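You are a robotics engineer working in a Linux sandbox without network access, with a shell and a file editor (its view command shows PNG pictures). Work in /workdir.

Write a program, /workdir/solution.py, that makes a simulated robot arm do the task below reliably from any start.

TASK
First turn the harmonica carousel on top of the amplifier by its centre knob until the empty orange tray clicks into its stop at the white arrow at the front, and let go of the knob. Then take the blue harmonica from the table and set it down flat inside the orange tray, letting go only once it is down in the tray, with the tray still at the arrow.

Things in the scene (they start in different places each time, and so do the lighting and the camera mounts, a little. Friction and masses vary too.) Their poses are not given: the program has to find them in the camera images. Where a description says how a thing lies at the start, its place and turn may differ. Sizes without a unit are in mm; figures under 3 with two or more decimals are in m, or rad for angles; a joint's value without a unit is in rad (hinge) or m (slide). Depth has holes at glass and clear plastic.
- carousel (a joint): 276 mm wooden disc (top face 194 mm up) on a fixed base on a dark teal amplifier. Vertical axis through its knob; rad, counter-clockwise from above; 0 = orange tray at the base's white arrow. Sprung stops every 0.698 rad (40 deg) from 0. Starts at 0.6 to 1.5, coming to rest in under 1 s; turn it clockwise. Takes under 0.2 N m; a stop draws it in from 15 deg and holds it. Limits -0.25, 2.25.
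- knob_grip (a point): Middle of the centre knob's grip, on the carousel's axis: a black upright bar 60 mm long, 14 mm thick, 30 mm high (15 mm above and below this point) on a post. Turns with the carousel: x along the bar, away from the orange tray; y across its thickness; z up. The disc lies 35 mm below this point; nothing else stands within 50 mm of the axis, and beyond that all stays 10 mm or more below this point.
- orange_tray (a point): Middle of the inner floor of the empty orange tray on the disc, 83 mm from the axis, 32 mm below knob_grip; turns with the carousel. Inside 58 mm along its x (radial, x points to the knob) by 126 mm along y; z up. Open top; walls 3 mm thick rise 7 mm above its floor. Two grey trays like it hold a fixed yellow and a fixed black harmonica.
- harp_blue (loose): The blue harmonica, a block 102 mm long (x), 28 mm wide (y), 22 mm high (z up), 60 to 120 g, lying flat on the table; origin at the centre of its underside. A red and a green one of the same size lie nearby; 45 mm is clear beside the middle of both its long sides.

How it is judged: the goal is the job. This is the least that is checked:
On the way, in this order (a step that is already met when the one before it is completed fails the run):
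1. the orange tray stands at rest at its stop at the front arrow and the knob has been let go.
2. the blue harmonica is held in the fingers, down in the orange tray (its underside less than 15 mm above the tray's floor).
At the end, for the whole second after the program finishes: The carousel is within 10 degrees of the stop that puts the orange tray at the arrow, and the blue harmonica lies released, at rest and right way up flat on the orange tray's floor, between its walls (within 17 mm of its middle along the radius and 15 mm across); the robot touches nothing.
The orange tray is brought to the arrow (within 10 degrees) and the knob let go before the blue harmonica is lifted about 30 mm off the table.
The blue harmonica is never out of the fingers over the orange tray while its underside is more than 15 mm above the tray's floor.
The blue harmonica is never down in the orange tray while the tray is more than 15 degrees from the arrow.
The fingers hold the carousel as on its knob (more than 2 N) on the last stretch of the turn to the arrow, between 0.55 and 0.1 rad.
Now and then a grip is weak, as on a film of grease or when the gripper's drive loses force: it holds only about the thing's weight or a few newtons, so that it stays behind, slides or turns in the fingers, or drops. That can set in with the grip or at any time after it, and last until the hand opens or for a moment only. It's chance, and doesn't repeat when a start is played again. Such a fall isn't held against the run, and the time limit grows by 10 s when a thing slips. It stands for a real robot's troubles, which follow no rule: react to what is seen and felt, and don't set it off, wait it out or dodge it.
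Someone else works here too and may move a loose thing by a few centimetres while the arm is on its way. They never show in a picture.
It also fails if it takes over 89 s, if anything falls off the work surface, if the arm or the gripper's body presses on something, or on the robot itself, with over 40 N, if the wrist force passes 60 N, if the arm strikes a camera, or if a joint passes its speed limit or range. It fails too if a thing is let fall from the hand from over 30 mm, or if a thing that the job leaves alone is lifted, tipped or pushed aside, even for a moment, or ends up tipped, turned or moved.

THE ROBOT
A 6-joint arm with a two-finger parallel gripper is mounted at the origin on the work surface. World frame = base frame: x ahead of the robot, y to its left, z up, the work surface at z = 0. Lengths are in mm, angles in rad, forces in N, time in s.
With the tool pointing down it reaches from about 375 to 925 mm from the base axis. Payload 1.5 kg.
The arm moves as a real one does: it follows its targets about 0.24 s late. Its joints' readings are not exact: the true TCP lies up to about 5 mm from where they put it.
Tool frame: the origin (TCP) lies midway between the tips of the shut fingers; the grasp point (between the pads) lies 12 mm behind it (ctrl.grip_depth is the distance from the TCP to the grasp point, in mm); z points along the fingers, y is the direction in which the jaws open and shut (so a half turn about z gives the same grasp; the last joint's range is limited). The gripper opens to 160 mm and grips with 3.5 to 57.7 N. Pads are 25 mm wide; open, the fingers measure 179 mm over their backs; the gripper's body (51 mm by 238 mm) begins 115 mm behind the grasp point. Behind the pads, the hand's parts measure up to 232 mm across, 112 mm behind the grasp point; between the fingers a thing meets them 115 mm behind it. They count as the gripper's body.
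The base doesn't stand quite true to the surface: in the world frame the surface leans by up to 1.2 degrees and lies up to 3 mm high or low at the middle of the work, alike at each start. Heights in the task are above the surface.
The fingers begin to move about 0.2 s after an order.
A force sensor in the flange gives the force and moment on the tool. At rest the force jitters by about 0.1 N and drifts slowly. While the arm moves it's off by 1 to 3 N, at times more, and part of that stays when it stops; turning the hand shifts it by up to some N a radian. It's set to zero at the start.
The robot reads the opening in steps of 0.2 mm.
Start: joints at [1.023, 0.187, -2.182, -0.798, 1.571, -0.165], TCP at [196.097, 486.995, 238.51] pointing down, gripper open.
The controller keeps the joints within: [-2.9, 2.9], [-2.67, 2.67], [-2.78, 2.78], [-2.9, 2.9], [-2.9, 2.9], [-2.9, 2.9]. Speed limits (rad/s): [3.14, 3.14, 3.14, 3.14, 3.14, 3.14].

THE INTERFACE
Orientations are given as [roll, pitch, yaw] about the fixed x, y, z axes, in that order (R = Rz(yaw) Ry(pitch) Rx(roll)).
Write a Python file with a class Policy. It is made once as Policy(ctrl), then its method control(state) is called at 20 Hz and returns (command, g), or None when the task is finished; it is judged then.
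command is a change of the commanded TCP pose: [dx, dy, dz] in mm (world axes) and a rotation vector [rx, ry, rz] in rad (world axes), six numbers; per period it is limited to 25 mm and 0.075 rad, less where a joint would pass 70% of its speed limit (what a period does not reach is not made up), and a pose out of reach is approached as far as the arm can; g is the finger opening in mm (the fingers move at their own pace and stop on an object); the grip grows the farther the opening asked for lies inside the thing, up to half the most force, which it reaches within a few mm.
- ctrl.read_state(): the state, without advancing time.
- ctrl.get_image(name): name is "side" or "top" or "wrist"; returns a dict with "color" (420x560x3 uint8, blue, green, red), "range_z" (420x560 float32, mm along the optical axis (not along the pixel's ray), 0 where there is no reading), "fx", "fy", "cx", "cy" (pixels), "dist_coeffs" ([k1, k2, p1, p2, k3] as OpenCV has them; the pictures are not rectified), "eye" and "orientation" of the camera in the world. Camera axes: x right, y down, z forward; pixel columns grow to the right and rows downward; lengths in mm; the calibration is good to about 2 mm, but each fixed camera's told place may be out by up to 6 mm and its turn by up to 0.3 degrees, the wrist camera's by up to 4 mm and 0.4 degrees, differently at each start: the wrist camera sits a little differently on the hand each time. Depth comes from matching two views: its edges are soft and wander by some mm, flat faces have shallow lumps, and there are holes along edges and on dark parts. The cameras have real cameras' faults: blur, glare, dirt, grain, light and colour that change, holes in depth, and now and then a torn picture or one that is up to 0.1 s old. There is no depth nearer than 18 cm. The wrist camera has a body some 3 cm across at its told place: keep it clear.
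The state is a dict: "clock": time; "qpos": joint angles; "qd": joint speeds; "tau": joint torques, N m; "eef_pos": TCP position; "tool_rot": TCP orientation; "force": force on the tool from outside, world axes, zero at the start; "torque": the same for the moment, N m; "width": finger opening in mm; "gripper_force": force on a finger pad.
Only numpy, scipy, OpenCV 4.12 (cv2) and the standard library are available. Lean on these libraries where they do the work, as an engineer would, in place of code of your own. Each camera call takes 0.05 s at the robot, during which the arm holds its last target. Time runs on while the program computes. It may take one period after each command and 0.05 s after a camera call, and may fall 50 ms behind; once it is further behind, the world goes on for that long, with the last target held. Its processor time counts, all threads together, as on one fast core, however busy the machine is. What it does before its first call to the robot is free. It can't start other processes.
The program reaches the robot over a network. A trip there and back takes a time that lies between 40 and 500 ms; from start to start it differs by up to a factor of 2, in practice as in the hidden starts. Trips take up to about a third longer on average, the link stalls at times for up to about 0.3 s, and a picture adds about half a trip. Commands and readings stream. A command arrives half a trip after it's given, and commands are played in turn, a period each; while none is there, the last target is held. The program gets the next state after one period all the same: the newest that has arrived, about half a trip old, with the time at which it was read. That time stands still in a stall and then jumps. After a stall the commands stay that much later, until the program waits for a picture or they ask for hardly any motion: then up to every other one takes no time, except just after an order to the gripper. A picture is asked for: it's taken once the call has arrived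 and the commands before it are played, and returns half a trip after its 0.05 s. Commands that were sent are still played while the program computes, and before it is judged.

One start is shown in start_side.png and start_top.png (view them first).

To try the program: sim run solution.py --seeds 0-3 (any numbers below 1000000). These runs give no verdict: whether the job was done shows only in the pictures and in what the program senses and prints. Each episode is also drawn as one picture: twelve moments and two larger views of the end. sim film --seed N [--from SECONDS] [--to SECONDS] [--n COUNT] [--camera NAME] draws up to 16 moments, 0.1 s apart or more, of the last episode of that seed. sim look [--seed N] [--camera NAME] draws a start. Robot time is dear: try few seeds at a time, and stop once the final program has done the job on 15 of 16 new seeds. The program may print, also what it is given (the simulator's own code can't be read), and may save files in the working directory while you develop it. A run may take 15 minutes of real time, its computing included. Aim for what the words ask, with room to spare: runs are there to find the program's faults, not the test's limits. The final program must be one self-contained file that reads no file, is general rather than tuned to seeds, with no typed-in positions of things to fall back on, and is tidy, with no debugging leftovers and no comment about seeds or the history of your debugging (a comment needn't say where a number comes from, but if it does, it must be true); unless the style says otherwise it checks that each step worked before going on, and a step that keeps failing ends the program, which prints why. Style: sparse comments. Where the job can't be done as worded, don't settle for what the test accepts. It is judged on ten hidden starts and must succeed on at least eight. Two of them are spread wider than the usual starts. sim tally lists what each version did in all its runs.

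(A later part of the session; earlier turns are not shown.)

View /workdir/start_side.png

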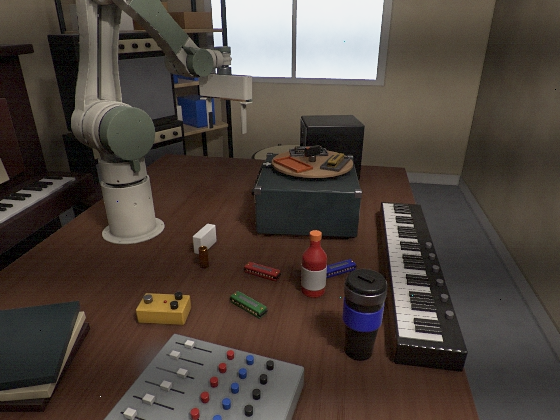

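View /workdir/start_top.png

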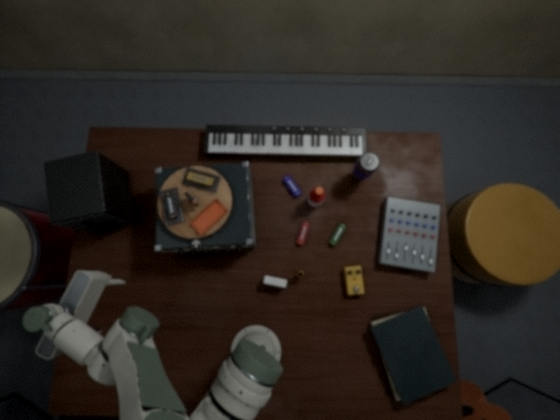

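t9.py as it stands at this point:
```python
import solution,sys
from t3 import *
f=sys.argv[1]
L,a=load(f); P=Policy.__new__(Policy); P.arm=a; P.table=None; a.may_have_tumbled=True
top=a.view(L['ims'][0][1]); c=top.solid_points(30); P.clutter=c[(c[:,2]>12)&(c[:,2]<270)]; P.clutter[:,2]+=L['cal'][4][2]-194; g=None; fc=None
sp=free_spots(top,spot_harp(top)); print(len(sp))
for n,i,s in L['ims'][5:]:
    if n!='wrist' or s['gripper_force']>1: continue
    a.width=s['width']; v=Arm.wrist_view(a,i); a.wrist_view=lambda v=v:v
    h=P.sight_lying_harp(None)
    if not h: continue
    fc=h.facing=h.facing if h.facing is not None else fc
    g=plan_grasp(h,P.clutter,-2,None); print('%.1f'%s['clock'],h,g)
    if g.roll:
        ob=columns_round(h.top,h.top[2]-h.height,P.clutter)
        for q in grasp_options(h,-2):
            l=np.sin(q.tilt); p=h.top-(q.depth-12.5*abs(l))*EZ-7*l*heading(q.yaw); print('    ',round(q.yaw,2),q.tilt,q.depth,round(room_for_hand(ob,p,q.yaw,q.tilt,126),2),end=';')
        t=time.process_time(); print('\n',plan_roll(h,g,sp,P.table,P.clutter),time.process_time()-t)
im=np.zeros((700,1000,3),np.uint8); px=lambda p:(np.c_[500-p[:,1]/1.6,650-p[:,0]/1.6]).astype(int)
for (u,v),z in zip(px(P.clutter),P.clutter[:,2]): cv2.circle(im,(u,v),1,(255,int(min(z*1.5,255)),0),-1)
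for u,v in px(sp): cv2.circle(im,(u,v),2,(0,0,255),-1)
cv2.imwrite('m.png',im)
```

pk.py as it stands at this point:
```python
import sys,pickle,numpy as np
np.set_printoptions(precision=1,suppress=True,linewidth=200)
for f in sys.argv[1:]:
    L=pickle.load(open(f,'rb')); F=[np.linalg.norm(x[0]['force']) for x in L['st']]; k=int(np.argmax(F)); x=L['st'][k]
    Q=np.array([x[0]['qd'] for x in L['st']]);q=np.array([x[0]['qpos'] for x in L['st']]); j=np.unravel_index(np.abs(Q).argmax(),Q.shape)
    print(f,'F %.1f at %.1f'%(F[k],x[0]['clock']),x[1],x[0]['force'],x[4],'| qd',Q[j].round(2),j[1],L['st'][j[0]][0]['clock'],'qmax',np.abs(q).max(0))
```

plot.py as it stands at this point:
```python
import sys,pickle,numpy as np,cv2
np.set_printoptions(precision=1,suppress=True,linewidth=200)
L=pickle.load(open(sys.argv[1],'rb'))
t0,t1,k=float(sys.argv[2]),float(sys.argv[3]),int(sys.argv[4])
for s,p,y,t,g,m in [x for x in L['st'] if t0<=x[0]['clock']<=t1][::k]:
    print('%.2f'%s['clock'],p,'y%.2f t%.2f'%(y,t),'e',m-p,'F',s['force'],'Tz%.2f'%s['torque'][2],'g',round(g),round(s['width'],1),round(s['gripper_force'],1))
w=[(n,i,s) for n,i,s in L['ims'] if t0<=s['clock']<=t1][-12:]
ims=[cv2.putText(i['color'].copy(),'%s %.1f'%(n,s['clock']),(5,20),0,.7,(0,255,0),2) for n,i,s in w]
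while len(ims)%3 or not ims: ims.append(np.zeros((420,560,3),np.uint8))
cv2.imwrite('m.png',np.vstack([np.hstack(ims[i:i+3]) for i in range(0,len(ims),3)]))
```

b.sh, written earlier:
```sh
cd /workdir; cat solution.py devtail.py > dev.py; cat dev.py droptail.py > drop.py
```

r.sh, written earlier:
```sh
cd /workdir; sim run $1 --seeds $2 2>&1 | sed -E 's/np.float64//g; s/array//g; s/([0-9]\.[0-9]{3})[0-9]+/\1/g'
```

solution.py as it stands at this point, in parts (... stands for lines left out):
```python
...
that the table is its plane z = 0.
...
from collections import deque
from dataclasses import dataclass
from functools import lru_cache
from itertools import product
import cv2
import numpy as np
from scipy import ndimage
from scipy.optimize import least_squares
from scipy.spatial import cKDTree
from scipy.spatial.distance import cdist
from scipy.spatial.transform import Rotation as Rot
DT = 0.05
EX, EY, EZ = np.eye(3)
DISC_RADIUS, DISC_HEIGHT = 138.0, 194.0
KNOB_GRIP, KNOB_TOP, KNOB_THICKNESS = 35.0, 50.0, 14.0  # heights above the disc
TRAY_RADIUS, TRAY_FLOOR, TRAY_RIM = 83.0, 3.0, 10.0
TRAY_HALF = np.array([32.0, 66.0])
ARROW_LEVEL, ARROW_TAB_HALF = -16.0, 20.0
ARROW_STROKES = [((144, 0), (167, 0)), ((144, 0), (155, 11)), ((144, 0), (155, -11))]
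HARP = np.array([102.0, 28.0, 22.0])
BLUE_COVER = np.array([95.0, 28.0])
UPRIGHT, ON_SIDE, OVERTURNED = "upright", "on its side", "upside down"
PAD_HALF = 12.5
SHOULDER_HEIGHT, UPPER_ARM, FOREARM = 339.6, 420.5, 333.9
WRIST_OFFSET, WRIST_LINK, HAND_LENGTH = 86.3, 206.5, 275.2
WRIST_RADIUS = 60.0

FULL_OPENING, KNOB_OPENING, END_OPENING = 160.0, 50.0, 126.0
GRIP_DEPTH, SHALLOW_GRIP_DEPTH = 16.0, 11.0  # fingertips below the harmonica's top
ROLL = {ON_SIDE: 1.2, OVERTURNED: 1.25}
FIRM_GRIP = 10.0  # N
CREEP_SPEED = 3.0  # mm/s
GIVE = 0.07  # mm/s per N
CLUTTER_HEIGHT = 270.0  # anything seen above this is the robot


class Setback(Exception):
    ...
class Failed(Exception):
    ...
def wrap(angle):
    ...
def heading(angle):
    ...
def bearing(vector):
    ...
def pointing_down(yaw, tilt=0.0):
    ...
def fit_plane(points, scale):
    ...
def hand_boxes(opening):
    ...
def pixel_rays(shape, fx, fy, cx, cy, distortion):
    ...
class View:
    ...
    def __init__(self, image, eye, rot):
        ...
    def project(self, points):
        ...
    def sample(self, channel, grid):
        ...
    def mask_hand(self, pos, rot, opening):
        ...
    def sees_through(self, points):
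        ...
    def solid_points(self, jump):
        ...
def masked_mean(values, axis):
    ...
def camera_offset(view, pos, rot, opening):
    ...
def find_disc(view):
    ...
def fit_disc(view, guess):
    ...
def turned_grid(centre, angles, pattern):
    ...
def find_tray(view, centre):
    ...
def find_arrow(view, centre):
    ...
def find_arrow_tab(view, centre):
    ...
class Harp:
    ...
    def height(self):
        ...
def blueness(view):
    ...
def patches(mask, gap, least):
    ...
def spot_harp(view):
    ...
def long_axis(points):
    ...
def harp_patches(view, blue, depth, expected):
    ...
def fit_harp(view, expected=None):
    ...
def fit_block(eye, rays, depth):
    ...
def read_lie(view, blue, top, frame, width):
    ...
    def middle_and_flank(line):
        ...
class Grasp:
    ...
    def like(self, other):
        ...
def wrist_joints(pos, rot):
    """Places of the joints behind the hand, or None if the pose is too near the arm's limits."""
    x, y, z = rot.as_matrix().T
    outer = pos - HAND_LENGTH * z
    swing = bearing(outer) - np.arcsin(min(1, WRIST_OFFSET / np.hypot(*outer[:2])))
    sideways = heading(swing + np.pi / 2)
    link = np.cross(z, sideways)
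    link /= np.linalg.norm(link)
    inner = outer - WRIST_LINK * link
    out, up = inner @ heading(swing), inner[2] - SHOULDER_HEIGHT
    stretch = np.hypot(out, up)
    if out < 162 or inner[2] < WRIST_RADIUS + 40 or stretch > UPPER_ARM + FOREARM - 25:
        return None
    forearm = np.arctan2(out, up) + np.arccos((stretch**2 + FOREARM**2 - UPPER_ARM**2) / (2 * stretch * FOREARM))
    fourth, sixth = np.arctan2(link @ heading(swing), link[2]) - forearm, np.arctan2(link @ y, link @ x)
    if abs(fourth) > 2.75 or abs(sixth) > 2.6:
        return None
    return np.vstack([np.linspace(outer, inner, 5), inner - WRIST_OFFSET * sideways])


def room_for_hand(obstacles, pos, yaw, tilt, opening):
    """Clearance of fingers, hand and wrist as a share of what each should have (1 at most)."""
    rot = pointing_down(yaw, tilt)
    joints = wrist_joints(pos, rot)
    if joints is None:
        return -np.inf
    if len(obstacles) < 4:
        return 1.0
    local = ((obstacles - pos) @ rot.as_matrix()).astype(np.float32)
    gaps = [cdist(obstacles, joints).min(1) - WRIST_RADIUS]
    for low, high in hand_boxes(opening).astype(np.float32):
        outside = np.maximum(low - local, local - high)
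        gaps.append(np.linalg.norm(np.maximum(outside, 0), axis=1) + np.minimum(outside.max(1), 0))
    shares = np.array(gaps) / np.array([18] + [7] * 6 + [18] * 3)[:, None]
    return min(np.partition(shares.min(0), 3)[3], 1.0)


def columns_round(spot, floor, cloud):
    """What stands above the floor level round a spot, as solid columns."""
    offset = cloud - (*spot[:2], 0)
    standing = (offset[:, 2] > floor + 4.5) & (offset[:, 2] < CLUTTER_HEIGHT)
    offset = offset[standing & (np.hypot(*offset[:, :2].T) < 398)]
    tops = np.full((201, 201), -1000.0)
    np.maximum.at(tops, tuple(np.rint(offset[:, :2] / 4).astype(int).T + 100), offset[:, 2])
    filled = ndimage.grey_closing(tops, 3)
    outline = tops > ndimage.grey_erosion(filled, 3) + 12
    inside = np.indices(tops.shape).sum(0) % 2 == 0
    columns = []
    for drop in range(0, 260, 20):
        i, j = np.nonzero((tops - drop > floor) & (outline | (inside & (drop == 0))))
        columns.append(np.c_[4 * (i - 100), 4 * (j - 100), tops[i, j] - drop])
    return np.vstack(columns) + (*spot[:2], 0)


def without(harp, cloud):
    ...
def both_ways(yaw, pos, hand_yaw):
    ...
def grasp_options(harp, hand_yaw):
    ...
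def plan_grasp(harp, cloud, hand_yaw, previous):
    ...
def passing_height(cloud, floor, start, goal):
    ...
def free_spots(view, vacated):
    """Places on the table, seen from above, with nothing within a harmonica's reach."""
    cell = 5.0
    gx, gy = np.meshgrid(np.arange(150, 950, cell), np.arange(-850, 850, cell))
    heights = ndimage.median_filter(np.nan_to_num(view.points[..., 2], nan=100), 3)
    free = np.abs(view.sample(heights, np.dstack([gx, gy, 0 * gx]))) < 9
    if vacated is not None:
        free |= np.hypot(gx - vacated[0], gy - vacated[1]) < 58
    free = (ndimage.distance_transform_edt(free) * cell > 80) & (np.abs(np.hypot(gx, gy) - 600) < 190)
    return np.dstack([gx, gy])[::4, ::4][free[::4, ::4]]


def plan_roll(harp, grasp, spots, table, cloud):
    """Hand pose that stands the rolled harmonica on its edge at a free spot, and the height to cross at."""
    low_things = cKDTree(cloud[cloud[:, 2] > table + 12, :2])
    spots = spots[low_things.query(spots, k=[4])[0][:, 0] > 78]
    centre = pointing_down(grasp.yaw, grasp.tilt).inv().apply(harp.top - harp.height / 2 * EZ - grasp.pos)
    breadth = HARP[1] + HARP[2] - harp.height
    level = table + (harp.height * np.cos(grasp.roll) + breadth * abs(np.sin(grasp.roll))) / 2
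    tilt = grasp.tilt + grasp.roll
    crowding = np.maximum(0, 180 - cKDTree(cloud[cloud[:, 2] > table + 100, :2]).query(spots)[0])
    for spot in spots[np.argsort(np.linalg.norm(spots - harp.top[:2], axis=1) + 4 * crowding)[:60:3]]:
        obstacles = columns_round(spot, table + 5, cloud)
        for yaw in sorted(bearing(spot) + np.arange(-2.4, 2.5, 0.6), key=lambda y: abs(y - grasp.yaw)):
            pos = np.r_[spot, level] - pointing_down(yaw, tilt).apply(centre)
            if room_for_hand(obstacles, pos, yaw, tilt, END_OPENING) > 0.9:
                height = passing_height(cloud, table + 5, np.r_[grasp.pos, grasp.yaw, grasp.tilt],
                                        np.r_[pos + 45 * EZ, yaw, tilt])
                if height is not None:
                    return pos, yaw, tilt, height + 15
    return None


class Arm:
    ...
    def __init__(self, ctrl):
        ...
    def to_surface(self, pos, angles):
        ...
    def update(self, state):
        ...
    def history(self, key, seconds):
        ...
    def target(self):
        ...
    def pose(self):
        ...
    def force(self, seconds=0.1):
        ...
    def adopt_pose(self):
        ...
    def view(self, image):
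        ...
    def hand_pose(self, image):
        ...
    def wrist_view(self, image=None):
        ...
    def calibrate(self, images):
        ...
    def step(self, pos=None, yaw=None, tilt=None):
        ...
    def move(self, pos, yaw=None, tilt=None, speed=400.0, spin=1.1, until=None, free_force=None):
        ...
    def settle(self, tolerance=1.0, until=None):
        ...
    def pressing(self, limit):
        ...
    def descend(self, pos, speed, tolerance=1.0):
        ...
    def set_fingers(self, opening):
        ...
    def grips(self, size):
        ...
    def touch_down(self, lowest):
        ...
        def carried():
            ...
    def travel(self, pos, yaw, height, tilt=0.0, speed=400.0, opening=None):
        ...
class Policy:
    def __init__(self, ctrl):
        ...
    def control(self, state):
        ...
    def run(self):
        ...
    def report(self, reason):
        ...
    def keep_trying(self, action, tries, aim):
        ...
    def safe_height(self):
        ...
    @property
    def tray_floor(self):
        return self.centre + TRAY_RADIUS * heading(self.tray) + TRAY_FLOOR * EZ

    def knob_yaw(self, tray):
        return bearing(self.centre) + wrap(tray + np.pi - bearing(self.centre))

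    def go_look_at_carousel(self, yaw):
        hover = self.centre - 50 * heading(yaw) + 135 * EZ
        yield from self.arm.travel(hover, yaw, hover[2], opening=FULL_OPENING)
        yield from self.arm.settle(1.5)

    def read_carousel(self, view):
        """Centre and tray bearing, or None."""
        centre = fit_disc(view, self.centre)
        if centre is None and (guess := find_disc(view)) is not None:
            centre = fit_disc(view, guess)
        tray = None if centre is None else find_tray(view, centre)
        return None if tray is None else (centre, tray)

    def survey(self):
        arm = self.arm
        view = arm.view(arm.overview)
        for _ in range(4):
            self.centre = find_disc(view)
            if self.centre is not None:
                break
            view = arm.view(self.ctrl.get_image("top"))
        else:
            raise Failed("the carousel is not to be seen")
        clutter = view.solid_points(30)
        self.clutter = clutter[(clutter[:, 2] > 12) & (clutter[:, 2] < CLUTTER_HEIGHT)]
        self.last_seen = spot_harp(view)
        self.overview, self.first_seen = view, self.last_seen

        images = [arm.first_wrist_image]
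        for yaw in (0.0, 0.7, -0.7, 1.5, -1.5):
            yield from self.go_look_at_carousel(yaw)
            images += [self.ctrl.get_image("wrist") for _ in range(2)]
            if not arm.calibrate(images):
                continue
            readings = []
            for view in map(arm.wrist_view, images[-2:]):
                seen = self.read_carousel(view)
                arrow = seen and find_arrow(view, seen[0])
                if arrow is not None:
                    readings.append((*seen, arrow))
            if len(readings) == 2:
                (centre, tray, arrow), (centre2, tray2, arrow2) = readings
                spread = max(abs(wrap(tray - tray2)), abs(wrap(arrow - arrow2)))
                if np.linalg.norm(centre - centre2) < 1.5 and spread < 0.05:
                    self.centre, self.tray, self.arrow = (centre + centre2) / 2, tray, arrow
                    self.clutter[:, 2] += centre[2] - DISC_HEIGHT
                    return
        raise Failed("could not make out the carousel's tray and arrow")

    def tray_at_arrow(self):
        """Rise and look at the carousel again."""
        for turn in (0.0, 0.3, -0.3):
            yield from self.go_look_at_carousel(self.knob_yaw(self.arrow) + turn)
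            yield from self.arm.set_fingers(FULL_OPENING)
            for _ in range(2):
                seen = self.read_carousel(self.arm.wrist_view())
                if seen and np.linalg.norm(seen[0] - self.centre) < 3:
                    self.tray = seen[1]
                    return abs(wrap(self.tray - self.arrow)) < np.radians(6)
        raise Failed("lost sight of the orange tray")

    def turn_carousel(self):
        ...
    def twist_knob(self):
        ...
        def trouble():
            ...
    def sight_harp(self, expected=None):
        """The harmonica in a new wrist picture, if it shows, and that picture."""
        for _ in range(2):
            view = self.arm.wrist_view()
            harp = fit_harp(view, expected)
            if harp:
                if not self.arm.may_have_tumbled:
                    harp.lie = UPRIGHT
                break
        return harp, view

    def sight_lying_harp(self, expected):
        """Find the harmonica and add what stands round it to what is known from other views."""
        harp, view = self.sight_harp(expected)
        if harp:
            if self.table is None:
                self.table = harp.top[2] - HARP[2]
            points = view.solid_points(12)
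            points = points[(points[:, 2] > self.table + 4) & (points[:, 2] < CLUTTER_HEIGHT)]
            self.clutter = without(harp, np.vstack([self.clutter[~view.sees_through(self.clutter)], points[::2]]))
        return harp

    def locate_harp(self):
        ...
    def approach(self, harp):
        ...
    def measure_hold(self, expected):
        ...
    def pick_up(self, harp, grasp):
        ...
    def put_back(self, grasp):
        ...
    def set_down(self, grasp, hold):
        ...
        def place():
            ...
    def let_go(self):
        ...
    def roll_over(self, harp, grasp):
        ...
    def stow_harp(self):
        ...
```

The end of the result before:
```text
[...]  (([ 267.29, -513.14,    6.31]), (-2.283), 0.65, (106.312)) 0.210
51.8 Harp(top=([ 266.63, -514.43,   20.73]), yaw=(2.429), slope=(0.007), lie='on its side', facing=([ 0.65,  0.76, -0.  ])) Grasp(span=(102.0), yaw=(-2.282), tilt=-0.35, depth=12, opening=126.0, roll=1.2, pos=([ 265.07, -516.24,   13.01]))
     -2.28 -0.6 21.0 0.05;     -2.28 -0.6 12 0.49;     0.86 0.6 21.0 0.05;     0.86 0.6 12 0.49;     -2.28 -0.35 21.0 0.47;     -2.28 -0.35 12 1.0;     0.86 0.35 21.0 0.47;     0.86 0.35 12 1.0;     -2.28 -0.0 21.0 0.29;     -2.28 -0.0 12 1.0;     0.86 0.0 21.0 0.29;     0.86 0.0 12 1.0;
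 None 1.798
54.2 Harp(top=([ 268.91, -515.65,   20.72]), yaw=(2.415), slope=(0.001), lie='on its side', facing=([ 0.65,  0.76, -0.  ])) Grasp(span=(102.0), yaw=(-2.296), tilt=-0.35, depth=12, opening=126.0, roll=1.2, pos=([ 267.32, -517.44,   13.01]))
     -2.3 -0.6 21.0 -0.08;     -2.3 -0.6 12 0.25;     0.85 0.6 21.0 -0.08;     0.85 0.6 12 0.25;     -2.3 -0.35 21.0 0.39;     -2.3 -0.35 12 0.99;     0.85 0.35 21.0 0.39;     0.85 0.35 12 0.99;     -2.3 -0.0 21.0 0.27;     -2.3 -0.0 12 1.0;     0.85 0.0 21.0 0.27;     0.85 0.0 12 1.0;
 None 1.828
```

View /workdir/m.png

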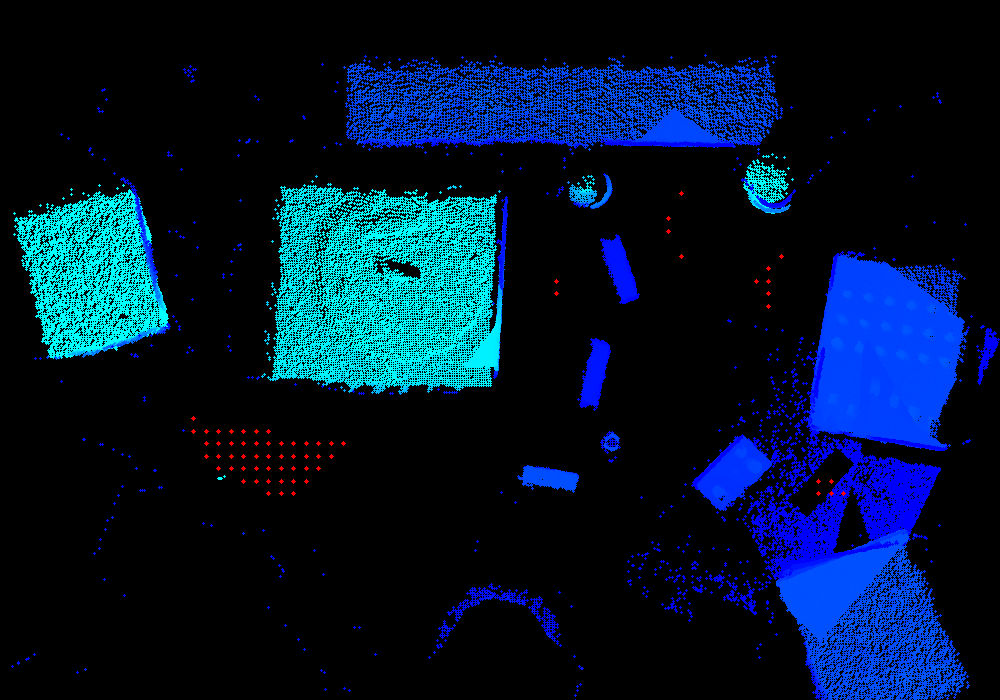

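```bash
cd /workdir; python3 - <<'E'
s=open('solution.py').read()
def rep(a,b):
    global s
    assert s.count(a)==1,(s.count(a),a)
    s=s.replace(a,b)
a=s.index("    if len(obstacles) < 4:\n"); b=s.index("def columns_round")
s=s[:a]+'''    high = obstacles[obstacles[:, 2] > joints[:, 2].min() - WRIST_RADIUS - BODY_MARGIN]
    shares = [(cdist(high, joints).min(1) - WRIST_RADIUS) / BODY_MARGIN]
    local = (obstacles - pos) @ rot.as_matrix()
    for box, margin in zip(hand_boxes(opening), [FINGER_MARGIN] * 6 + [BODY_MARGIN] * 3):
        near = local[((local > box[0] - margin) & (local < box[1] + margin)).all(1)]
        outside = np.maximum(box[0] - near, near - box[1])
        shares.append((np.linalg.norm(np.maximum(outside, 0), axis=1) + np.minimum(outside.max(1), 0)) / margin)
    return min(np.partition(np.concatenate(shares + [np.ones(4)]), 3)[3], 1.0)  # a few points may be noise


'''+s[b:]
rep("FIRM_GRIP =","FINGER_MARGIN, BODY_MARGIN = 7.0, 18.0\nFIRM_GRIP =")
rep('''    """Places on the table, seen from above, with nothing within a harmonica's reach."""''','''    """Places on the table, seen from above, with some bare table round them."""''')
rep("* cell > 80)","* cell > 55)")
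rep("[::4, ::4][free[::4, ::4]]","[::6, ::6][free[::6, ::6]]")
rep('''    low_things = cKDTree(cloud[cloud[:, 2] > table + 12, :2])
    spots = spots[low_things.query(spots, k=[4])[0][:, 0] > 78]
''','''    things = cKDTree(cloud[cloud[:, 2] > table + 12, :2])
    elbow_room = things.query(spots, k=[4])[0][:, 0]
''')
rep('''    for spot in spots[np.argsort(np.linalg.norm(spots - harp.top[:2], axis=1) + 4 * crowding)[:60:3]]:
        obstacles = columns_round(spot, table + 5, cloud)
''','''    cost = np.linalg.norm(spots - harp.top[:2], axis=1) + 2 * crowding + 5 * np.maximum(0, 90 - elbow_room)
    for spot in spots[[i for i in np.argsort(cost) if elbow_room[i] > 60][:40]]:
        obstacles = columns_round(spot, table + 8, cloud)
''')
rep("passing_height(cloud, table + 5,","passing_height(cloud, table + 8,")
rep('''            points = view.solid_points(12)
            points = points[(points[:, 2] > self.table + 4) & (points[:, 2] < CLUTTER_HEIGHT)]
            self.clutter = without(harp, np.vstack([self.clutter[~view.sees_through(self.clutter)], points[::2]]))
        return harp
''','''            self.remember(view, self.table + 8)
            self.clutter = without(harp, self.clutter)
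        return harp
''')
rep('''    def survey(self):''','''    def remember(self, view, lowest):
        """Bring the map of obstacles up to date; the fingers always hide a part of each view."""
        points = view.solid_points(12)[::2]
        points = points[(points[:, 2] > lowest) & (points[:, 2] < CLUTTER_HEIGHT)]
        self.clutter = np.vstack([self.clutter[~view.sees_through(self.clutter)], points])

    def survey(self):''')
rep('''        """Find the harmonica and add what stands round it to what is known from other views."""
''','')
rep('''                seen = self.read_carousel(self.arm.wrist_view())
                if seen and np.linalg.norm(seen[0] - self.centre) < 3:
                    self.tray = seen[1]
''','''                view = self.arm.wrist_view()
                seen = self.read_carousel(view)
                if seen and np.linalg.norm(seen[0] - self.centre) < 3:
                    self.tray = seen[1]
                    self.remember(view, self.centre[2] - 10)
''')
rep('''    def go_look_at_carousel(self, yaw):
        hover = self.centre - 50 * heading(yaw) + 135 * EZ
''','''    def go_look_at_carousel(self, yaw, aside=0.0):
        hover = self.centre - 50 * heading(yaw) + aside * heading(yaw + np.pi / 2) + 135 * EZ
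''')
rep('''        for yaw in (0.0, 0.7, -0.7, 1.5, -1.5):
            yield from self.go_look_at_carousel(yaw)
''','''        for yaw, aside in ((0.0, 0), (0.3, -70), (-0.3, 50), (1.2, 0), (-1.2, 0)):
            yield from self.go_look_at_carousel(yaw, aside)
''')
rep('''        for turn in (0.0, 0.3, -0.3):
            yield from self.go_look_at_carousel(self.knob_yaw(self.arrow) + turn)
''','''        for aside in (0, -70, 50):
            yield from self.go_look_at_carousel(self.knob_yaw(self.arrow), aside)
''')
open('solution.py','w').write(s)
E
OPENBLAS_NUM_THREADS=1 python3 t9.py d/r_28555.pk | sed -E 's/np.float64//g; s/array//g; s/([0-9]\.[0-9]{3})[0-9]+/\1/g' | cut -c1-260
```

```text
106
21.6 Harp(top=([ 563.89, -431.87,   14.34]), yaw=(2.451), slope=(0.002), lie='upright', facing=None) Grasp(span=(28.0), yaw=(-0.689), tilt=0, depth=16.0, opening=76, roll=0.0, pos=([ 563.89, -431.87,   -1.66]))
24.4 Harp(top=([ 566.86, -413.16,   14.46]), yaw=(2.450), slope=(0.000), lie='upright', facing=None) Grasp(span=(28.0), yaw=(-0.690), tilt=0, depth=16.0, opening=76, roll=0.0, pos=([ 566.86, -413.16,   -1.54]))
25.6 Harp(top=([ 566.72, -413.01,   14.58]), yaw=(2.452), slope=(0.001), lie='upright', facing=None) Grasp(span=(28.0), yaw=(-0.689), tilt=0, depth=16.0, opening=76, roll=0.0, pos=([ 566.72, -413.01,   -1.42]))
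37.5 Harp(top=([ 434.17, -227.11,   14.06]), yaw=(3.083), slope=(0.010), lie='upside down', facing=None) Grasp(span=(102.0), yaw=(-1.629), tilt=-0.6, depth=(15.0), opening=126.0, roll=1.25, pos=([ 433.93, -231.05,    6.11]))
     -1.63 -0.6 15.0 1.0;     -1.63 -0.6 12 1.0;     -1.63 0.6 15.0 1.0;     -1.63 0.6 12 1.0;     1.51 -0.6 15.0 1.0;     1.51 -0.6 12 1.0;     1.51 0.6 15.0 1.0;     1.51 0.6 12 1.0;     -1.63 -0.35 15.0 1.0;     -1.63 -0.35 12 1.0;     -1.63 0.35 15.0 1.0; 
 (([ 449.44, -254.11,    6.31]), (-1.707), 0.65, (66.312)) 0.114
40.9 Harp(top=([ 436.1 , -225.72,   13.6 ]), yaw=(3.072), slope=(-0.001), lie='upside down', facing=None) Grasp(span=(102.0), yaw=(-1.639), tilt=-0.6, depth=(15.0), opening=126.0, roll=1.25, pos=([ 435.83, -229.67,    5.66]))
     -1.64 -0.6 15.0 1.0;     -1.64 -0.6 12 1.0;     -1.64 0.6 15.0 1.0;     -1.64 0.6 12 1.0;     1.5 -0.6 15.0 1.0;     1.5 -0.6 12 1.0;     1.5 0.6 15.0 1.0;     1.5 0.6 12 1.0;     -1.64 -0.35 15.0 1.0;     -1.64 -0.35 12 1.0;     -1.64 0.35 15.0 1.0;     
 (([ 449.44, -254.11,    6.31]), (-1.707), 0.65, (66.312)) 0.093
51.8 Harp(top=([ 266.63, -514.43,   20.73]), yaw=(2.429), slope=(0.007), lie='on its side', facing=([ 0.65,  0.76, -0.  ])) Grasp(span=(102.0), yaw=(-2.282), tilt=-0.35, depth=12, opening=126.0, roll=1.2, pos=([ 265.07, -516.24,   13.01]))
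     -2.28 -0.6 21.0 0.04;     -2.28 -0.6 12 0.36;     0.86 0.6 21.0 0.04;     0.86 0.6 12 0.36;     -2.28 -0.35 21.0 0.74;     -2.28 -0.35 12 1.0;     0.86 0.35 21.0 0.74;     0.86 0.35 12 1.0;     -2.28 -0.0 21.0 1.0;     -2.28 -0.0 12 1.0;     0.86 0.0 21.0
 (([ 242.82, -526.11,    7.71]), (-1.138), 0.85, (67.710)) 0.118
54.2 Harp(top=([ 268.91, -515.65,   20.72]), yaw=(2.415), slope=(0.001), lie='on its side', facing=([ 0.65,  0.76, -0.  ])) Grasp(span=(102.0), yaw=(-2.296), tilt=-0.35, depth=12, opening=126.0, roll=1.2, pos=([ 267.32, -517.44,   13.01]))
     -2.3 -0.6 21.0 -0.08;     -2.3 -0.6 12 0.25;     0.85 0.6 21.0 -0.08;     0.85 0.6 12 0.25;     -2.3 -0.35 21.0 0.75;     -2.3 -0.35 12 1.0;     0.85 0.35 21.0 0.75;     0.85 0.35 12 1.0;     -2.3 -0.0 21.0 1.0;     -2.3 -0.0 12 1.0;     0.85 0.0 21.0 1.0
 (([ 245.21, -485.74,    7.71]), (0.684), 0.85, (67.710)) 0.248
```

```bash
cd /workdir; python3 - <<'E'
s=open('solution.py').read()
def rep(a,b):
    global s
    assert s.count(a)==1,(s.count(a),a)
    s=s.replace(a,b)
rep('''            if room_for_hand(obstacles, pos, yaw, tilt, END_OPENING) > 0.9:
''','''            way_out = ((0, tilt), (35, tilt / 2), (35, 0.0))
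            if all(room_for_hand(obstacles, pos + up * EZ, yaw, lean, END_OPENING) > 0.9 for up, lean in way_out):
''')
open('solution.py','w').write(s)
E
sh b.sh; awk 'length>120' solution.py; mv d/r_* old/; sh r.sh drop.py 31,33,34,35,36;  python3 pk.py d/r_*
```

```text
seed 31: ran (58.48 s, 1.29 s of it while the program computed)
  peaks (forces smoothed over 0.04 s; joint_speed as a share of its limit): {'wrist_N': 12.68, 'joint_speed': 0.55}; upsets: ['harp_blue was moved 18 mm at 21.6 s']
  printed:
    DROP 31.266 [ 550.39 -227.88  256.12]
    32.2 s: the harmonica slipped out of the fingers
    56.1 s: done, the tray is 0.7 degrees from the arrow and the harmonica 4.6 mm from its middle
    /workdir/d/r_28555.pk
seed 33: ran (44.28 s, 1.05 s of it while the program computed)
  peaks (forces smoothed over 0.04 s; joint_speed as a share of its limit): {'wrist_N': 2.87, 'joint_speed': 0.3}; upsets: ['harp_blue was moved 18 mm at 19.2 s']
  printed:
    DROP 30.575 [494.73 108.99 257.94]
    31.5 s: the harmonica slipped out of the fingers
    36.7 s: there is no room for the hand at the harmonica
    38.0 s: there is no room for the hand at the harmonica
    39.4 s: there is no room for the hand at the harmonica
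    40.8 s: there is no room for the hand at the harmonica
    42.2 s: there is no room for the hand at the harmonica
    Stopped: could not set the harmonica into the tray in 6 tries
    /workdir/d/r_30495.pk
seed 34: ran (84.68 s, 1.9 s of it while the program computed)
  peaks (forces smoothed over 0.04 s; joint_speed as a share of its limit): {'wrist_N': 13.88, 'joint_speed': 0.56}
  printed:
    DROP 27.416 [ 483.26 -102.56  262.61]
    28.3 s: the harmonica slipped out of the fingers
    37.2 s: the harmonica lies upside down
    50.3 s: the harmonica lies on its side
    82.5 s: done, the tray is 0.4 degrees from the arrow and the harmonica 2.1 mm from its middle
    /workdir/d/r_28447.pk
seed 35: ran (53.78 s, 1.2 s of it while the program computed)
  peaks (forces smoothed over 0.04 s; joint_speed as a share of its limit): {'wrist_N': 11.33, 'joint_speed': 0.35}; upsets: ['harp_blue was moved 22 mm at 19.7 s']
  printed:
    DROP 31.225 [489.59 118.17 268.44]
    32.1 s: the harmonica slipped out of the fingers
    51.3 s: done, the tray is 1.2 degrees from the arrow and the harmonica 3.3 mm from its middle
    /workdir/d/r_30104.pk
seed 36: ran (46.44 s, 1.11 s of it while the program computed)
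  peaks (forces smoothed over 0.04 s; joint_speed as a share of its limit): {'wrist_N': 9.14, 'joint_speed': 0.34}
  printed:
    DROP 26.008 [479.44 181.07 262.24]
    26.9 s: the harmonica slipped out of the fingers
    44.5 s: done, the tray is 0.5 degrees from the arrow and the harmonica 1.9 mm from its middle
    /workdir/d/r_30314.pk
seed 31 drawn, picture: /workdir/pics/film_39_31.png
seed 33 drawn, picture: /workdir/pics/film_39_33.png
seed 34 drawn, picture: /workdir/pics/film_39_34.png
seed 35 drawn, picture: /workdir/pics/film_39_35.png
seed 36 drawn, picture: /workdir/pics/film_39_36.png
5 run
d/r_28447.pk F 17.8 at 9.9 [540.8 263.9 218.1] [  7.5   3.3 -15.7] 0 | qd -1.77 3 46.9417 qmax [1.  1.3 2.8 2.6 2.  2.6]
d/r_28555.pk F 13.0 at 11.2 [595.1 153.1 212. ] [-9.6 -0.6  8.7] 0 | qd 1.72 5 46.1 qmax [1.  1.  2.5 1.8 1.6 2. ]
d/r_30104.pk F 13.7 at 10.9 [562.8 187.5 223.9] [  9.2   2.  -10. ] 0 | qd -1.1 5 7.2583 qmax [1.  0.9 2.3 1.5 1.6 1.7]
d/r_30314.pk F 14.1 at 8.8 [554.9 209.  217.7] [-10.2   3.    9.2] 0 | qd -1.09 5 30.275 qmax [1.  0.9 2.3 1.3 1.6 1.7]
d/r_30495.pk F 4.9 at 9.6 [567.2 212.2 213.4] [ 0.4 -4.7  1.1] 0 | qd -0.92 5 6.6333 qmax [1.  0.9 2.5 1.4 1.6 1.1]
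```

```bash
cd /workdir; python3 plot.py d/r_30495.pk 32 40 1000; python3 - <<'E'
import pickle,numpy as np
np.set_printoptions(precision=2,suppress=True,linewidth=200)
L=pickle.load(open('/workdir/d/r_28447.pk','rb'))
q=np.array([x[0]['qpos'] for x in L['st']]);k=np.abs(q[:,2]).argmax()
for x in L['st'][k-20:k+25:5]: print(x[0]['clock'],x[0]['qpos'],x[1],x[2],x[3],x[0]['force'])
E
sim film --seed 34 --from 36 --to 66 --n 16 --camera side
```

View /workdir/m.png

View /workdir/pics/part_5_34.png

```text
32.03 [485.3 225.8 280.5] y1.40 t-0.00 e [ -0.6  -1.2 -26.6] F [-0.1 -0.5 -0.4] Tz-0.01 g 64 14.0 0.0
47.8917 [-0.6   0.77 -2.7  -2.04  1.74  2.11] [ 423.75 -128.23   84.01] -2.700171170830112 0.20000000000000007 [1.29 0.12 0.05]
48.525 [-0.6   0.76 -2.71 -2.02  1.74  2.11] [ 425.18 -127.36   84.01] -2.703631072969504 0.23888888888888893 [ 2.02  0.44 -0.42]
48.7833 [-0.6   0.76 -2.71 -2.02  1.75  2.11] [ 429.08 -124.98   84.01] -2.7130588486403338 0.3448559670781893 [ 1.81  0.17 -0.17]
49.025 [-0.63  0.84 -2.74 -2.16  1.81  2.09] [ 429.27 -124.86   70.95] -2.713516507653481 0.35 [ 1.86 -0.01 -0.4 ]
49.275 [-0.67  0.94 -2.76 -2.3   1.87  2.07] [ 429.27 -124.86   47.94] -2.713516507653481 0.35 [1.78 0.23 0.46]
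49.525 [-0.68  1.04 -2.75 -2.4   1.88  2.06] [ 429.27 -124.86   46.91] -2.713516507653481 0.35 [1.27 0.34 0.26]
49.775 [-0.68  1.11 -2.73 -2.45  1.88  2.06] [ 429.27 -124.86   46.91] -2.713516507653481 0.35 [1.46 0.84 0.52]
50.7333 [-0.68  1.13 -2.73 -2.47  1.88  2.06] [ 429.09 -125.     45.57] -2.711335892801106 0.35 [ 1.58  0.62 -0.11]
50.9917 [-0.68  1.13 -2.73 -2.47  1.88  2.06] [ 429.09 -125.     41.2 ] -2.711335892801106 0.35 [1.76 0.9  0.31]
picture: /workdir/pics/part_5_34.png
```

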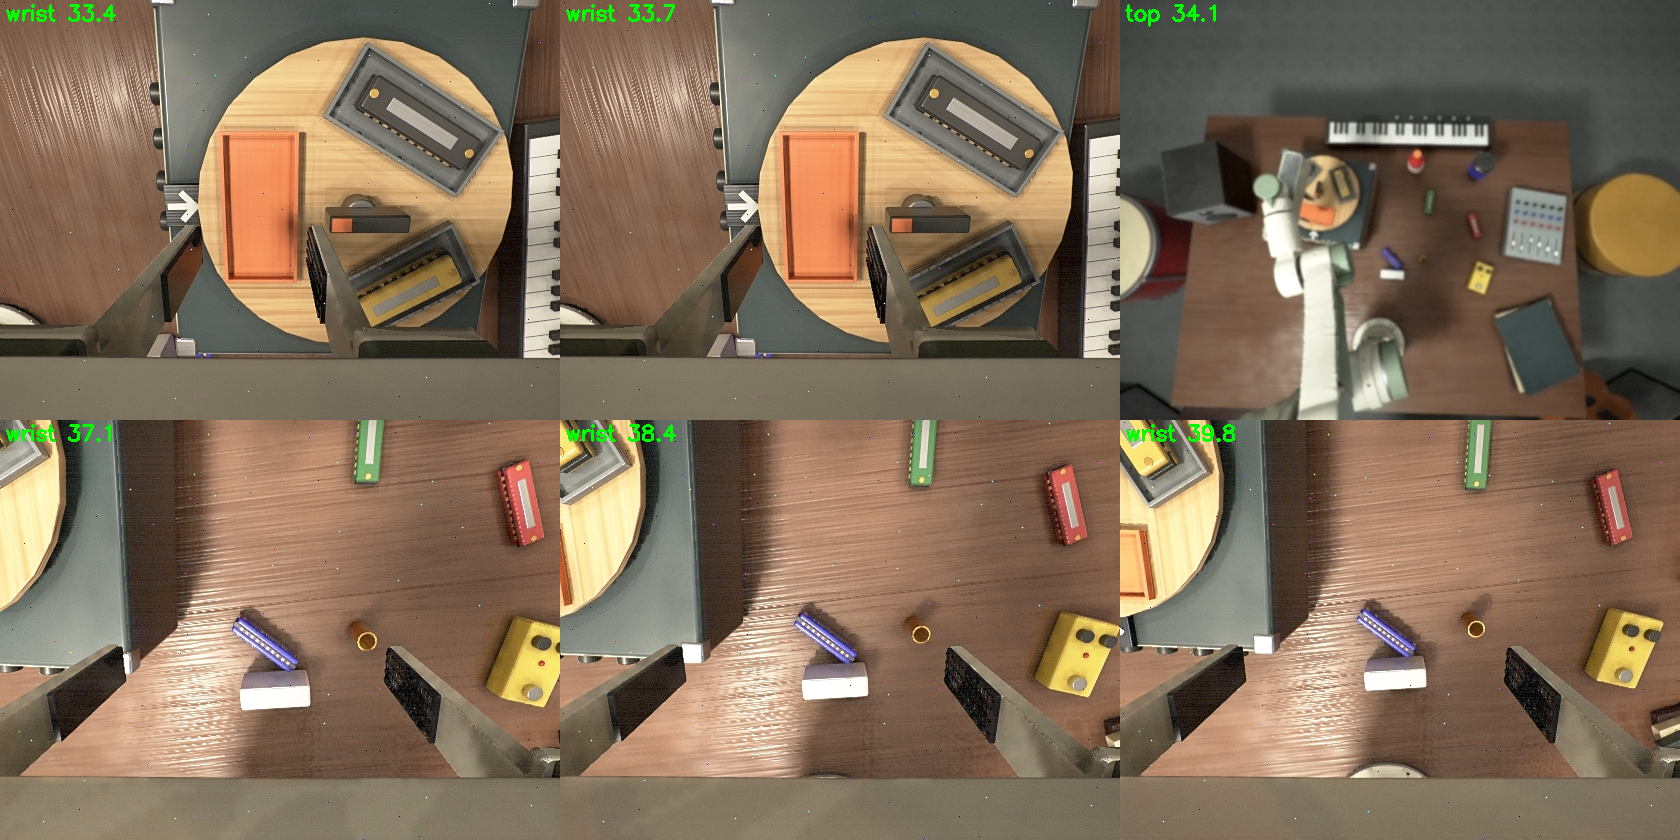

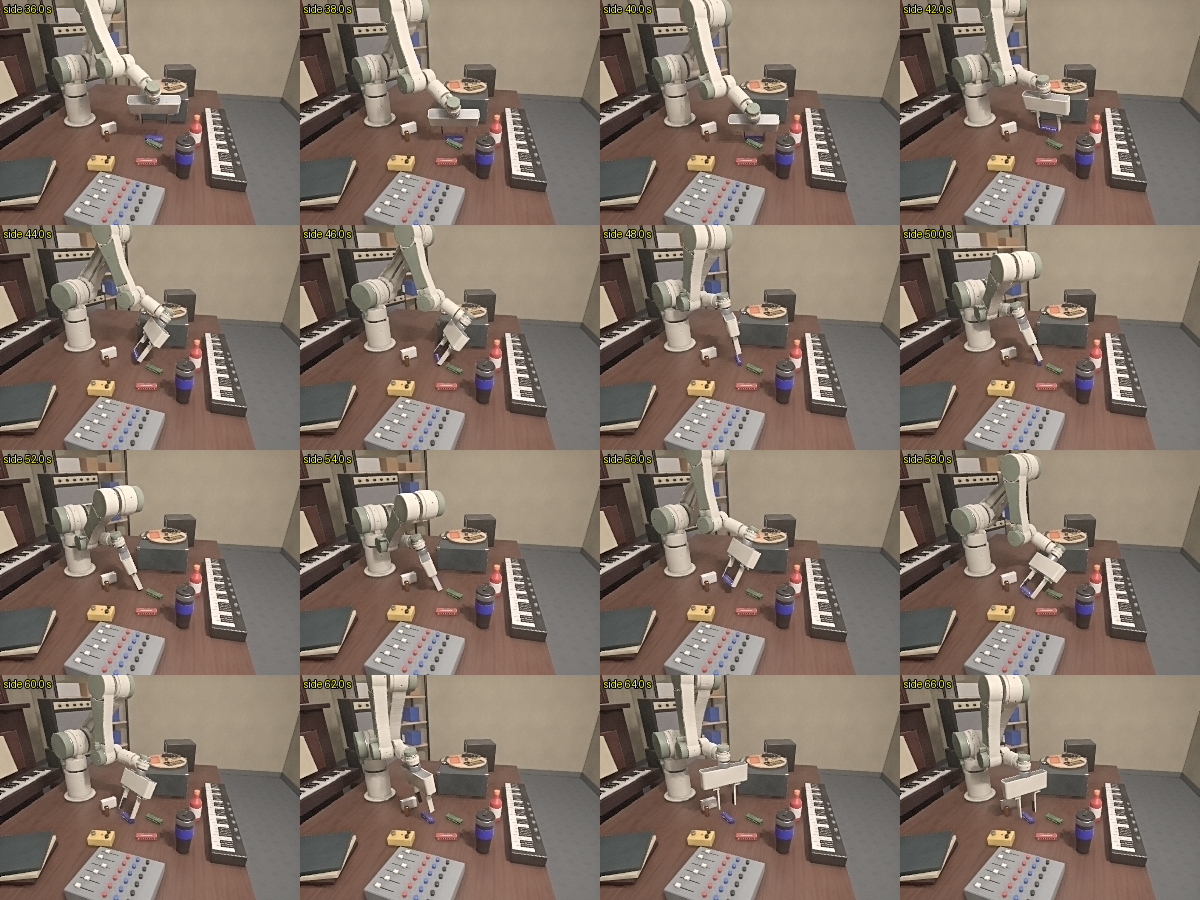

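```bash
cd /workdir; sed -i 's/if out < 162 or/if out < 172 or/' solution.py; python3 -m pyflakes solution.py 2>/dev/null; wc -l solution.py; sed -n '1,62p' solution.py; grep -n "print\|DEBUG\|seed" solution.py; sed -n '/    def move(self/,/^class Policy/p' solution.py; for c in $(grep -oE "^[A-Z_, ]+ =" solution.py | tr -d '=,'); do echo -n "$c:$(grep -c "\b$c\b" solution.py) "; done
```

```bash
cd /workdir; sleep 2; sim run solution.py --seeds 100-107
```

```text
1108 solution.py
"""Turn the carousel's orange tray to the arrow, then set the blue harmonica into it.

Lengths are in mm. Poses are kept in the surface frame: the world frame leaned and raised so
that the table is its plane z = 0.
"""
from collections import deque
from dataclasses import dataclass
from functools import lru_cache
from itertools import product

import cv2
import numpy as np
from scipy import ndimage
from scipy.optimize import least_squares
from scipy.spatial import cKDTree
from scipy.spatial.distance import cdist
from scipy.spatial.transform import Rotation as Rot

DT = 0.05
EX, EY, EZ = np.eye(3)

DISC_RADIUS, DISC_HEIGHT = 138.0, 194.0
KNOB_GRIP, KNOB_TOP, KNOB_THICKNESS = 35.0, 50.0, 14.0  # heights above the disc
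TRAY_RADIUS, TRAY_FLOOR, TRAY_RIM = 83.0, 3.0, 10.0
TRAY_HALF = np.array([32.0, 66.0])
ARROW_LEVEL, ARROW_TAB_HALF = -16.0, 20.0
ARROW_STROKES = [((144, 0), (167, 0)), ((144, 0), (155, 11)), ((144, 0), (155, -11))]
HARP = np.array([102.0, 28.0, 22.0])
BLUE_COVER = np.array([95.0, 28.0])
UPRIGHT, ON_SIDE, OVERTURNED = "upright", "on its side", "upside down"

PAD_HALF = 12.5
SHOULDER_HEIGHT, UPPER_ARM, FOREARM = 339.6, 420.5, 333.9
WRIST_OFFSET, WRIST_LINK, HAND_LENGTH = 86.3, 206.5, 275.2
WRIST_RADIUS = 60.0

FULL_OPENING, KNOB_OPENING, END_OPENING = 160.0, 50.0, 126.0
GRIP_DEPTH, SHALLOW_GRIP_DEPTH = 16.0, 11.0  # fingertips below the harmonica's top
ROLL = {ON_SIDE: 1.2, OVERTURNED: 1.25}
FINGER_MARGIN, BODY_MARGIN = 7.0, 18.0
FIRM_GRIP = 10.0  # N
CREEP_SPEED = 3.0  # mm/s
GIVE = 0.07  # mm/s per N
CLUTTER_HEIGHT = 270.0  # anything seen above this is the robot


class Setback(Exception):
    """A step went wrong and may be tried again."""


class Failed(Exception):
    """The job cannot go on."""


def wrap(angle):
    return (angle + np.pi) % (2 * np.pi) - np.pi


def heading(angle):
    return np.stack([np.cos(angle), np.sin(angle), np.zeros_like(angle)], -1)


343:    seeds = [np.argwhere(patch).mean(0)[::-1] for patch in patches(blue > 0.15, 19, 100)][:3]
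345:        seeds.insert(0, view.project(expected))
347:    for u, v in np.rint(seeds).astype(int).reshape(-1, 2):
781:            print(f"Stopped: {reason}")
790:        print(f"{self.arm.clock:.1f} s: {reason}")
    def move(self, pos, yaw=None, tilt=None, speed=400.0, spin=1.1, until=None, free_force=None):
        """Smooth straight move; returns True if `until` cut it short.

        Given the force read with the hand free, the path gives way to whatever else pushes on it.
        """
        start = self.target
        change = np.r_[pos, self.yaw if yaw is None else yaw, self.tilt if tilt is None else tilt] - start
        distance, angle = np.linalg.norm(change[:3]), np.linalg.norm(change[3:])
        duration = max(1.5 * distance / speed, 1.5 * angle / spin, np.sqrt(distance / 170), np.sqrt(angle / 0.8), DT)
        for t in np.linspace(0, 1, int(np.ceil(duration / DT)) + 1)[1:]:
            if free_force is not None:
                start[:3] += GIVE * DT * (self.force() - free_force)
            target = start + change * t * t * (3 - 2 * t)
            yield from self.step(target[:3], *target[3:])
            if until and until():
                return True
        return False

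    def settle(self, tolerance=1.0, until=None):
        """Wait until the arm has arrived, or has come to rest; returns True if `until` cut it short."""
        start = self.clock
        while self.clock < start + 4:
            yield from self.step()
            if until and until():
                return True
            pos, rot = self.pose()
            error = np.linalg.norm(pos - self.pos) + 100 * (rot * self.rot.inv()).magnitude()
            if error < tolerance and np.ptp(self.history("eef_pos", 0.1), axis=0).max() < tolerance:
                return False
            if self.clock > start + 1.3 and np.ptp(self.history("qpos", 0.45), axis=0).max() < 0.001:
                break
        if error > 25:
            raise Failed("the arm does not reach its target")
        if error > 3 and np.linalg.norm(self.force()) < 12:
            self.adopt_pose()
        return False

    def pressing(self, limit):
        """A test for a change of the wrist force from what it is now."""
        rest = self.force(0.2)
        return lambda: np.linalg.norm(self.force(0.04) - rest) > limit

    def descend(self, pos, speed, tolerance=1.0):
        """Guarded move that backs off when it meets something."""
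        start, bumped = self.pos, self.pressing(9)
        if (yield from self.move(pos, speed=speed, until=bumped)) or (yield from self.settle(tolerance, bumped)):
            yield from self.move(start)
            raise Setback("the hand met something on its way down")

    def set_fingers(self, opening):
        """Order an opening and wait until the fingers have stopped."""
        self.opening, start, before = opening, self.clock, self.width
        while self.clock < start + 3:
            yield from self.step()
            moved = abs(self.width - before) > 1.5 or abs(self.width - opening) < 1
            if moved and np.ptp(self.history("width", 0.15)) < 0.5:
                return

    def grips(self, size):
        return abs(self.width - size) < 3 and self.history("gripper_force", 0.15).max() > FIRM_GRIP

    def touch_down(self, lowest):
        """Creep down until what is held is carried from below; returns whether it is."""
        yield from self.settle(0.8)
        rest = self.force(0.15)[2]

        def carried():
            return self.force(0.04)[2] - rest > 2.5

        while self.pos[2] > lowest:
            yield from self.step(self.pos - CREEP_SPEED * DT * EZ, self.yaw, self.tilt)
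            if carried():
                for _ in range(5):
                    yield from self.step()
                if carried():
                    return True
        return (yield from self.settle(0.4, until=carried))

    def travel(self, pos, yaw, height, tilt=0.0, speed=400.0, opening=None):
        """Up to the given height, across (setting the fingers on the way), and down."""
        if self.pos[2] < height - 1:
            yield from self.move(np.r_[self.pos[:2], height], speed=speed)
        self.opening = opening or self.opening
        yield from self.move(np.r_[pos[:2], max(height, pos[2])], yaw, tilt, speed)
        if pos[2] < height:
            yield from self.move(pos, speed=speed)


class Policy:
DT:5 EX:1 EY:1 EZ:33 DISC_RADIUS:8 DISC_HEIGHT:5 KNOB_GRIP:2 KNOB_TOP:3 KNOB_THICKNESS:2 TRAY_RADIUS:3 TRAY_FLOOR:2 TRAY_RIM:2 TRAY_HALF:2 ARROW_LEVEL:5 ARROW_TAB_HALF:2 ARROW_STROKES:2 HARP:18 BLUE_COVER:2 UPRIGHT:9 ON_SIDE:6 OVERTURNED:4 PAD_HALF:4 SHOULDER_HEIGHT:2 UPPER_ARM:3 FOREARM:3 WRIST_OFFSET:3 WRIST_LINK:2 HAND_LENGTH:2 WRIST_RADIUS:4 FULL_OPENING:4 KNOB_OPENING:3 END_OPENING:6 GRIP_DEPTH:2 SHALLOW_GRIP_DEPTH:3 ROLL:2 FINGER_MARGIN:2 BODY_MARGIN:4 FIRM_GRIP:2 CREEP_SPEED:2 GIVE:2 CLUTTER_HEIGHT:5
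```

```text
seed 100: ran (42.17 s, 1.03 s of it while the program computed)
  peaks (forces smoothed over 0.04 s; joint_speed as a share of its limit): {'wrist_N': 11.25, 'joint_speed': 0.35}
  printed:
    40.4 s: done, the tray is 1.0 degrees from the arrow and the harmonica 3.3 mm from its middle
seed 101: ran (41.83 s, 1.29 s of it while the program computed)
  peaks (forces smoothed over 0.04 s; joint_speed as a share of its limit): {'wrist_N': 9.38, 'joint_speed': 0.34}
  printed:
    39.7 s: done, the tray is 0.4 degrees from the arrow and the harmonica 1.3 mm from its middle
seed 102: ran (47.57 s, 1.2 s of it while the program computed)
  peaks (forces smoothed over 0.04 s; joint_speed as a share of its limit): {'wrist_N': 15.2, 'joint_speed': 0.35}; upsets: ['harp_blue was moved 26 mm at 22.4 s']
  printed:
    45.4 s: done, the tray is 0.5 degrees from the arrow and the harmonica 1.9 mm from its middle
seed 103: ran (43.36 s, 1.06 s of it while the program computed)
  peaks (forces smoothed over 0.04 s; joint_speed as a share of its limit): {'wrist_N': 20.44, 'joint_speed': 0.38}; upsets: ['harp_blue was moved 18 mm at 21.0 s']
  printed:
    41.5 s: done, the tray is 0.1 degrees from the arrow and the harmonica 2.0 mm from its middle
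seed 104: ran (45.65 s, 0.82 s of it while the program computed)
  peaks (forces smoothed over 0.04 s; joint_speed as a share of its limit): {'wrist_N': 10.03, 'joint_speed': 0.35}
  printed:
    43.4 s: done, the tray is 0.9 degrees from the arrow and the harmonica 3.0 mm from its middle
seed 105: ran (41.99 s, 0.8 s of it while the program computed)
  peaks (forces smoothed over 0.04 s; joint_speed as a share of its limit): {'wrist_N': 11.17, 'joint_speed': 0.35}; upsets: ['harp_blue was moved 29 mm at 21.0 s']
  printed:
    40.1 s: done, the tray is 0.5 degrees from the arrow and the harmonica 2.5 mm from its middle
seed 106: ran (39.04 s, 0.73 s of it while the program computed)
  peaks (forces smoothed over 0.04 s; joint_speed as a share of its limit): {'wrist_N': 9.94, 'joint_speed': 0.34}
  printed:
    37.2 s: done, the tray is 1.4 degrees from the arrow and the harmonica 3.0 mm from its middle
seed 107: ran (41.53 s, 0.58 s of it while the program computed)
  peaks (forces smoothed over 0.04 s; joint_speed as a share of its limit): {'wrist_N': 9.63, 'joint_speed': 0.35}
  printed:
    39.3 s: done, the tray is 0.3 degrees from the arrow and the harmonica 2.1 mm from its middle
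seed 100 drawn, picture: /workdir/pics/film_47_100.png
seed 101 drawn, picture: /workdir/pics/film_47_101.png
seed 102 drawn, picture: /workdir/pics/film_47_102.png
seed 103 drawn, picture: /workdir/pics/film_47_103.png
seed 104 drawn, picture: /workdir/pics/film_47_104.png
seed 105 drawn, picture: /workdir/pics/film_47_105.png
seed 106 drawn, picture: /workdir/pics/film_47_106.png
seed 107 drawn, picture: /workdir/pics/film_47_107.png
8 run
```

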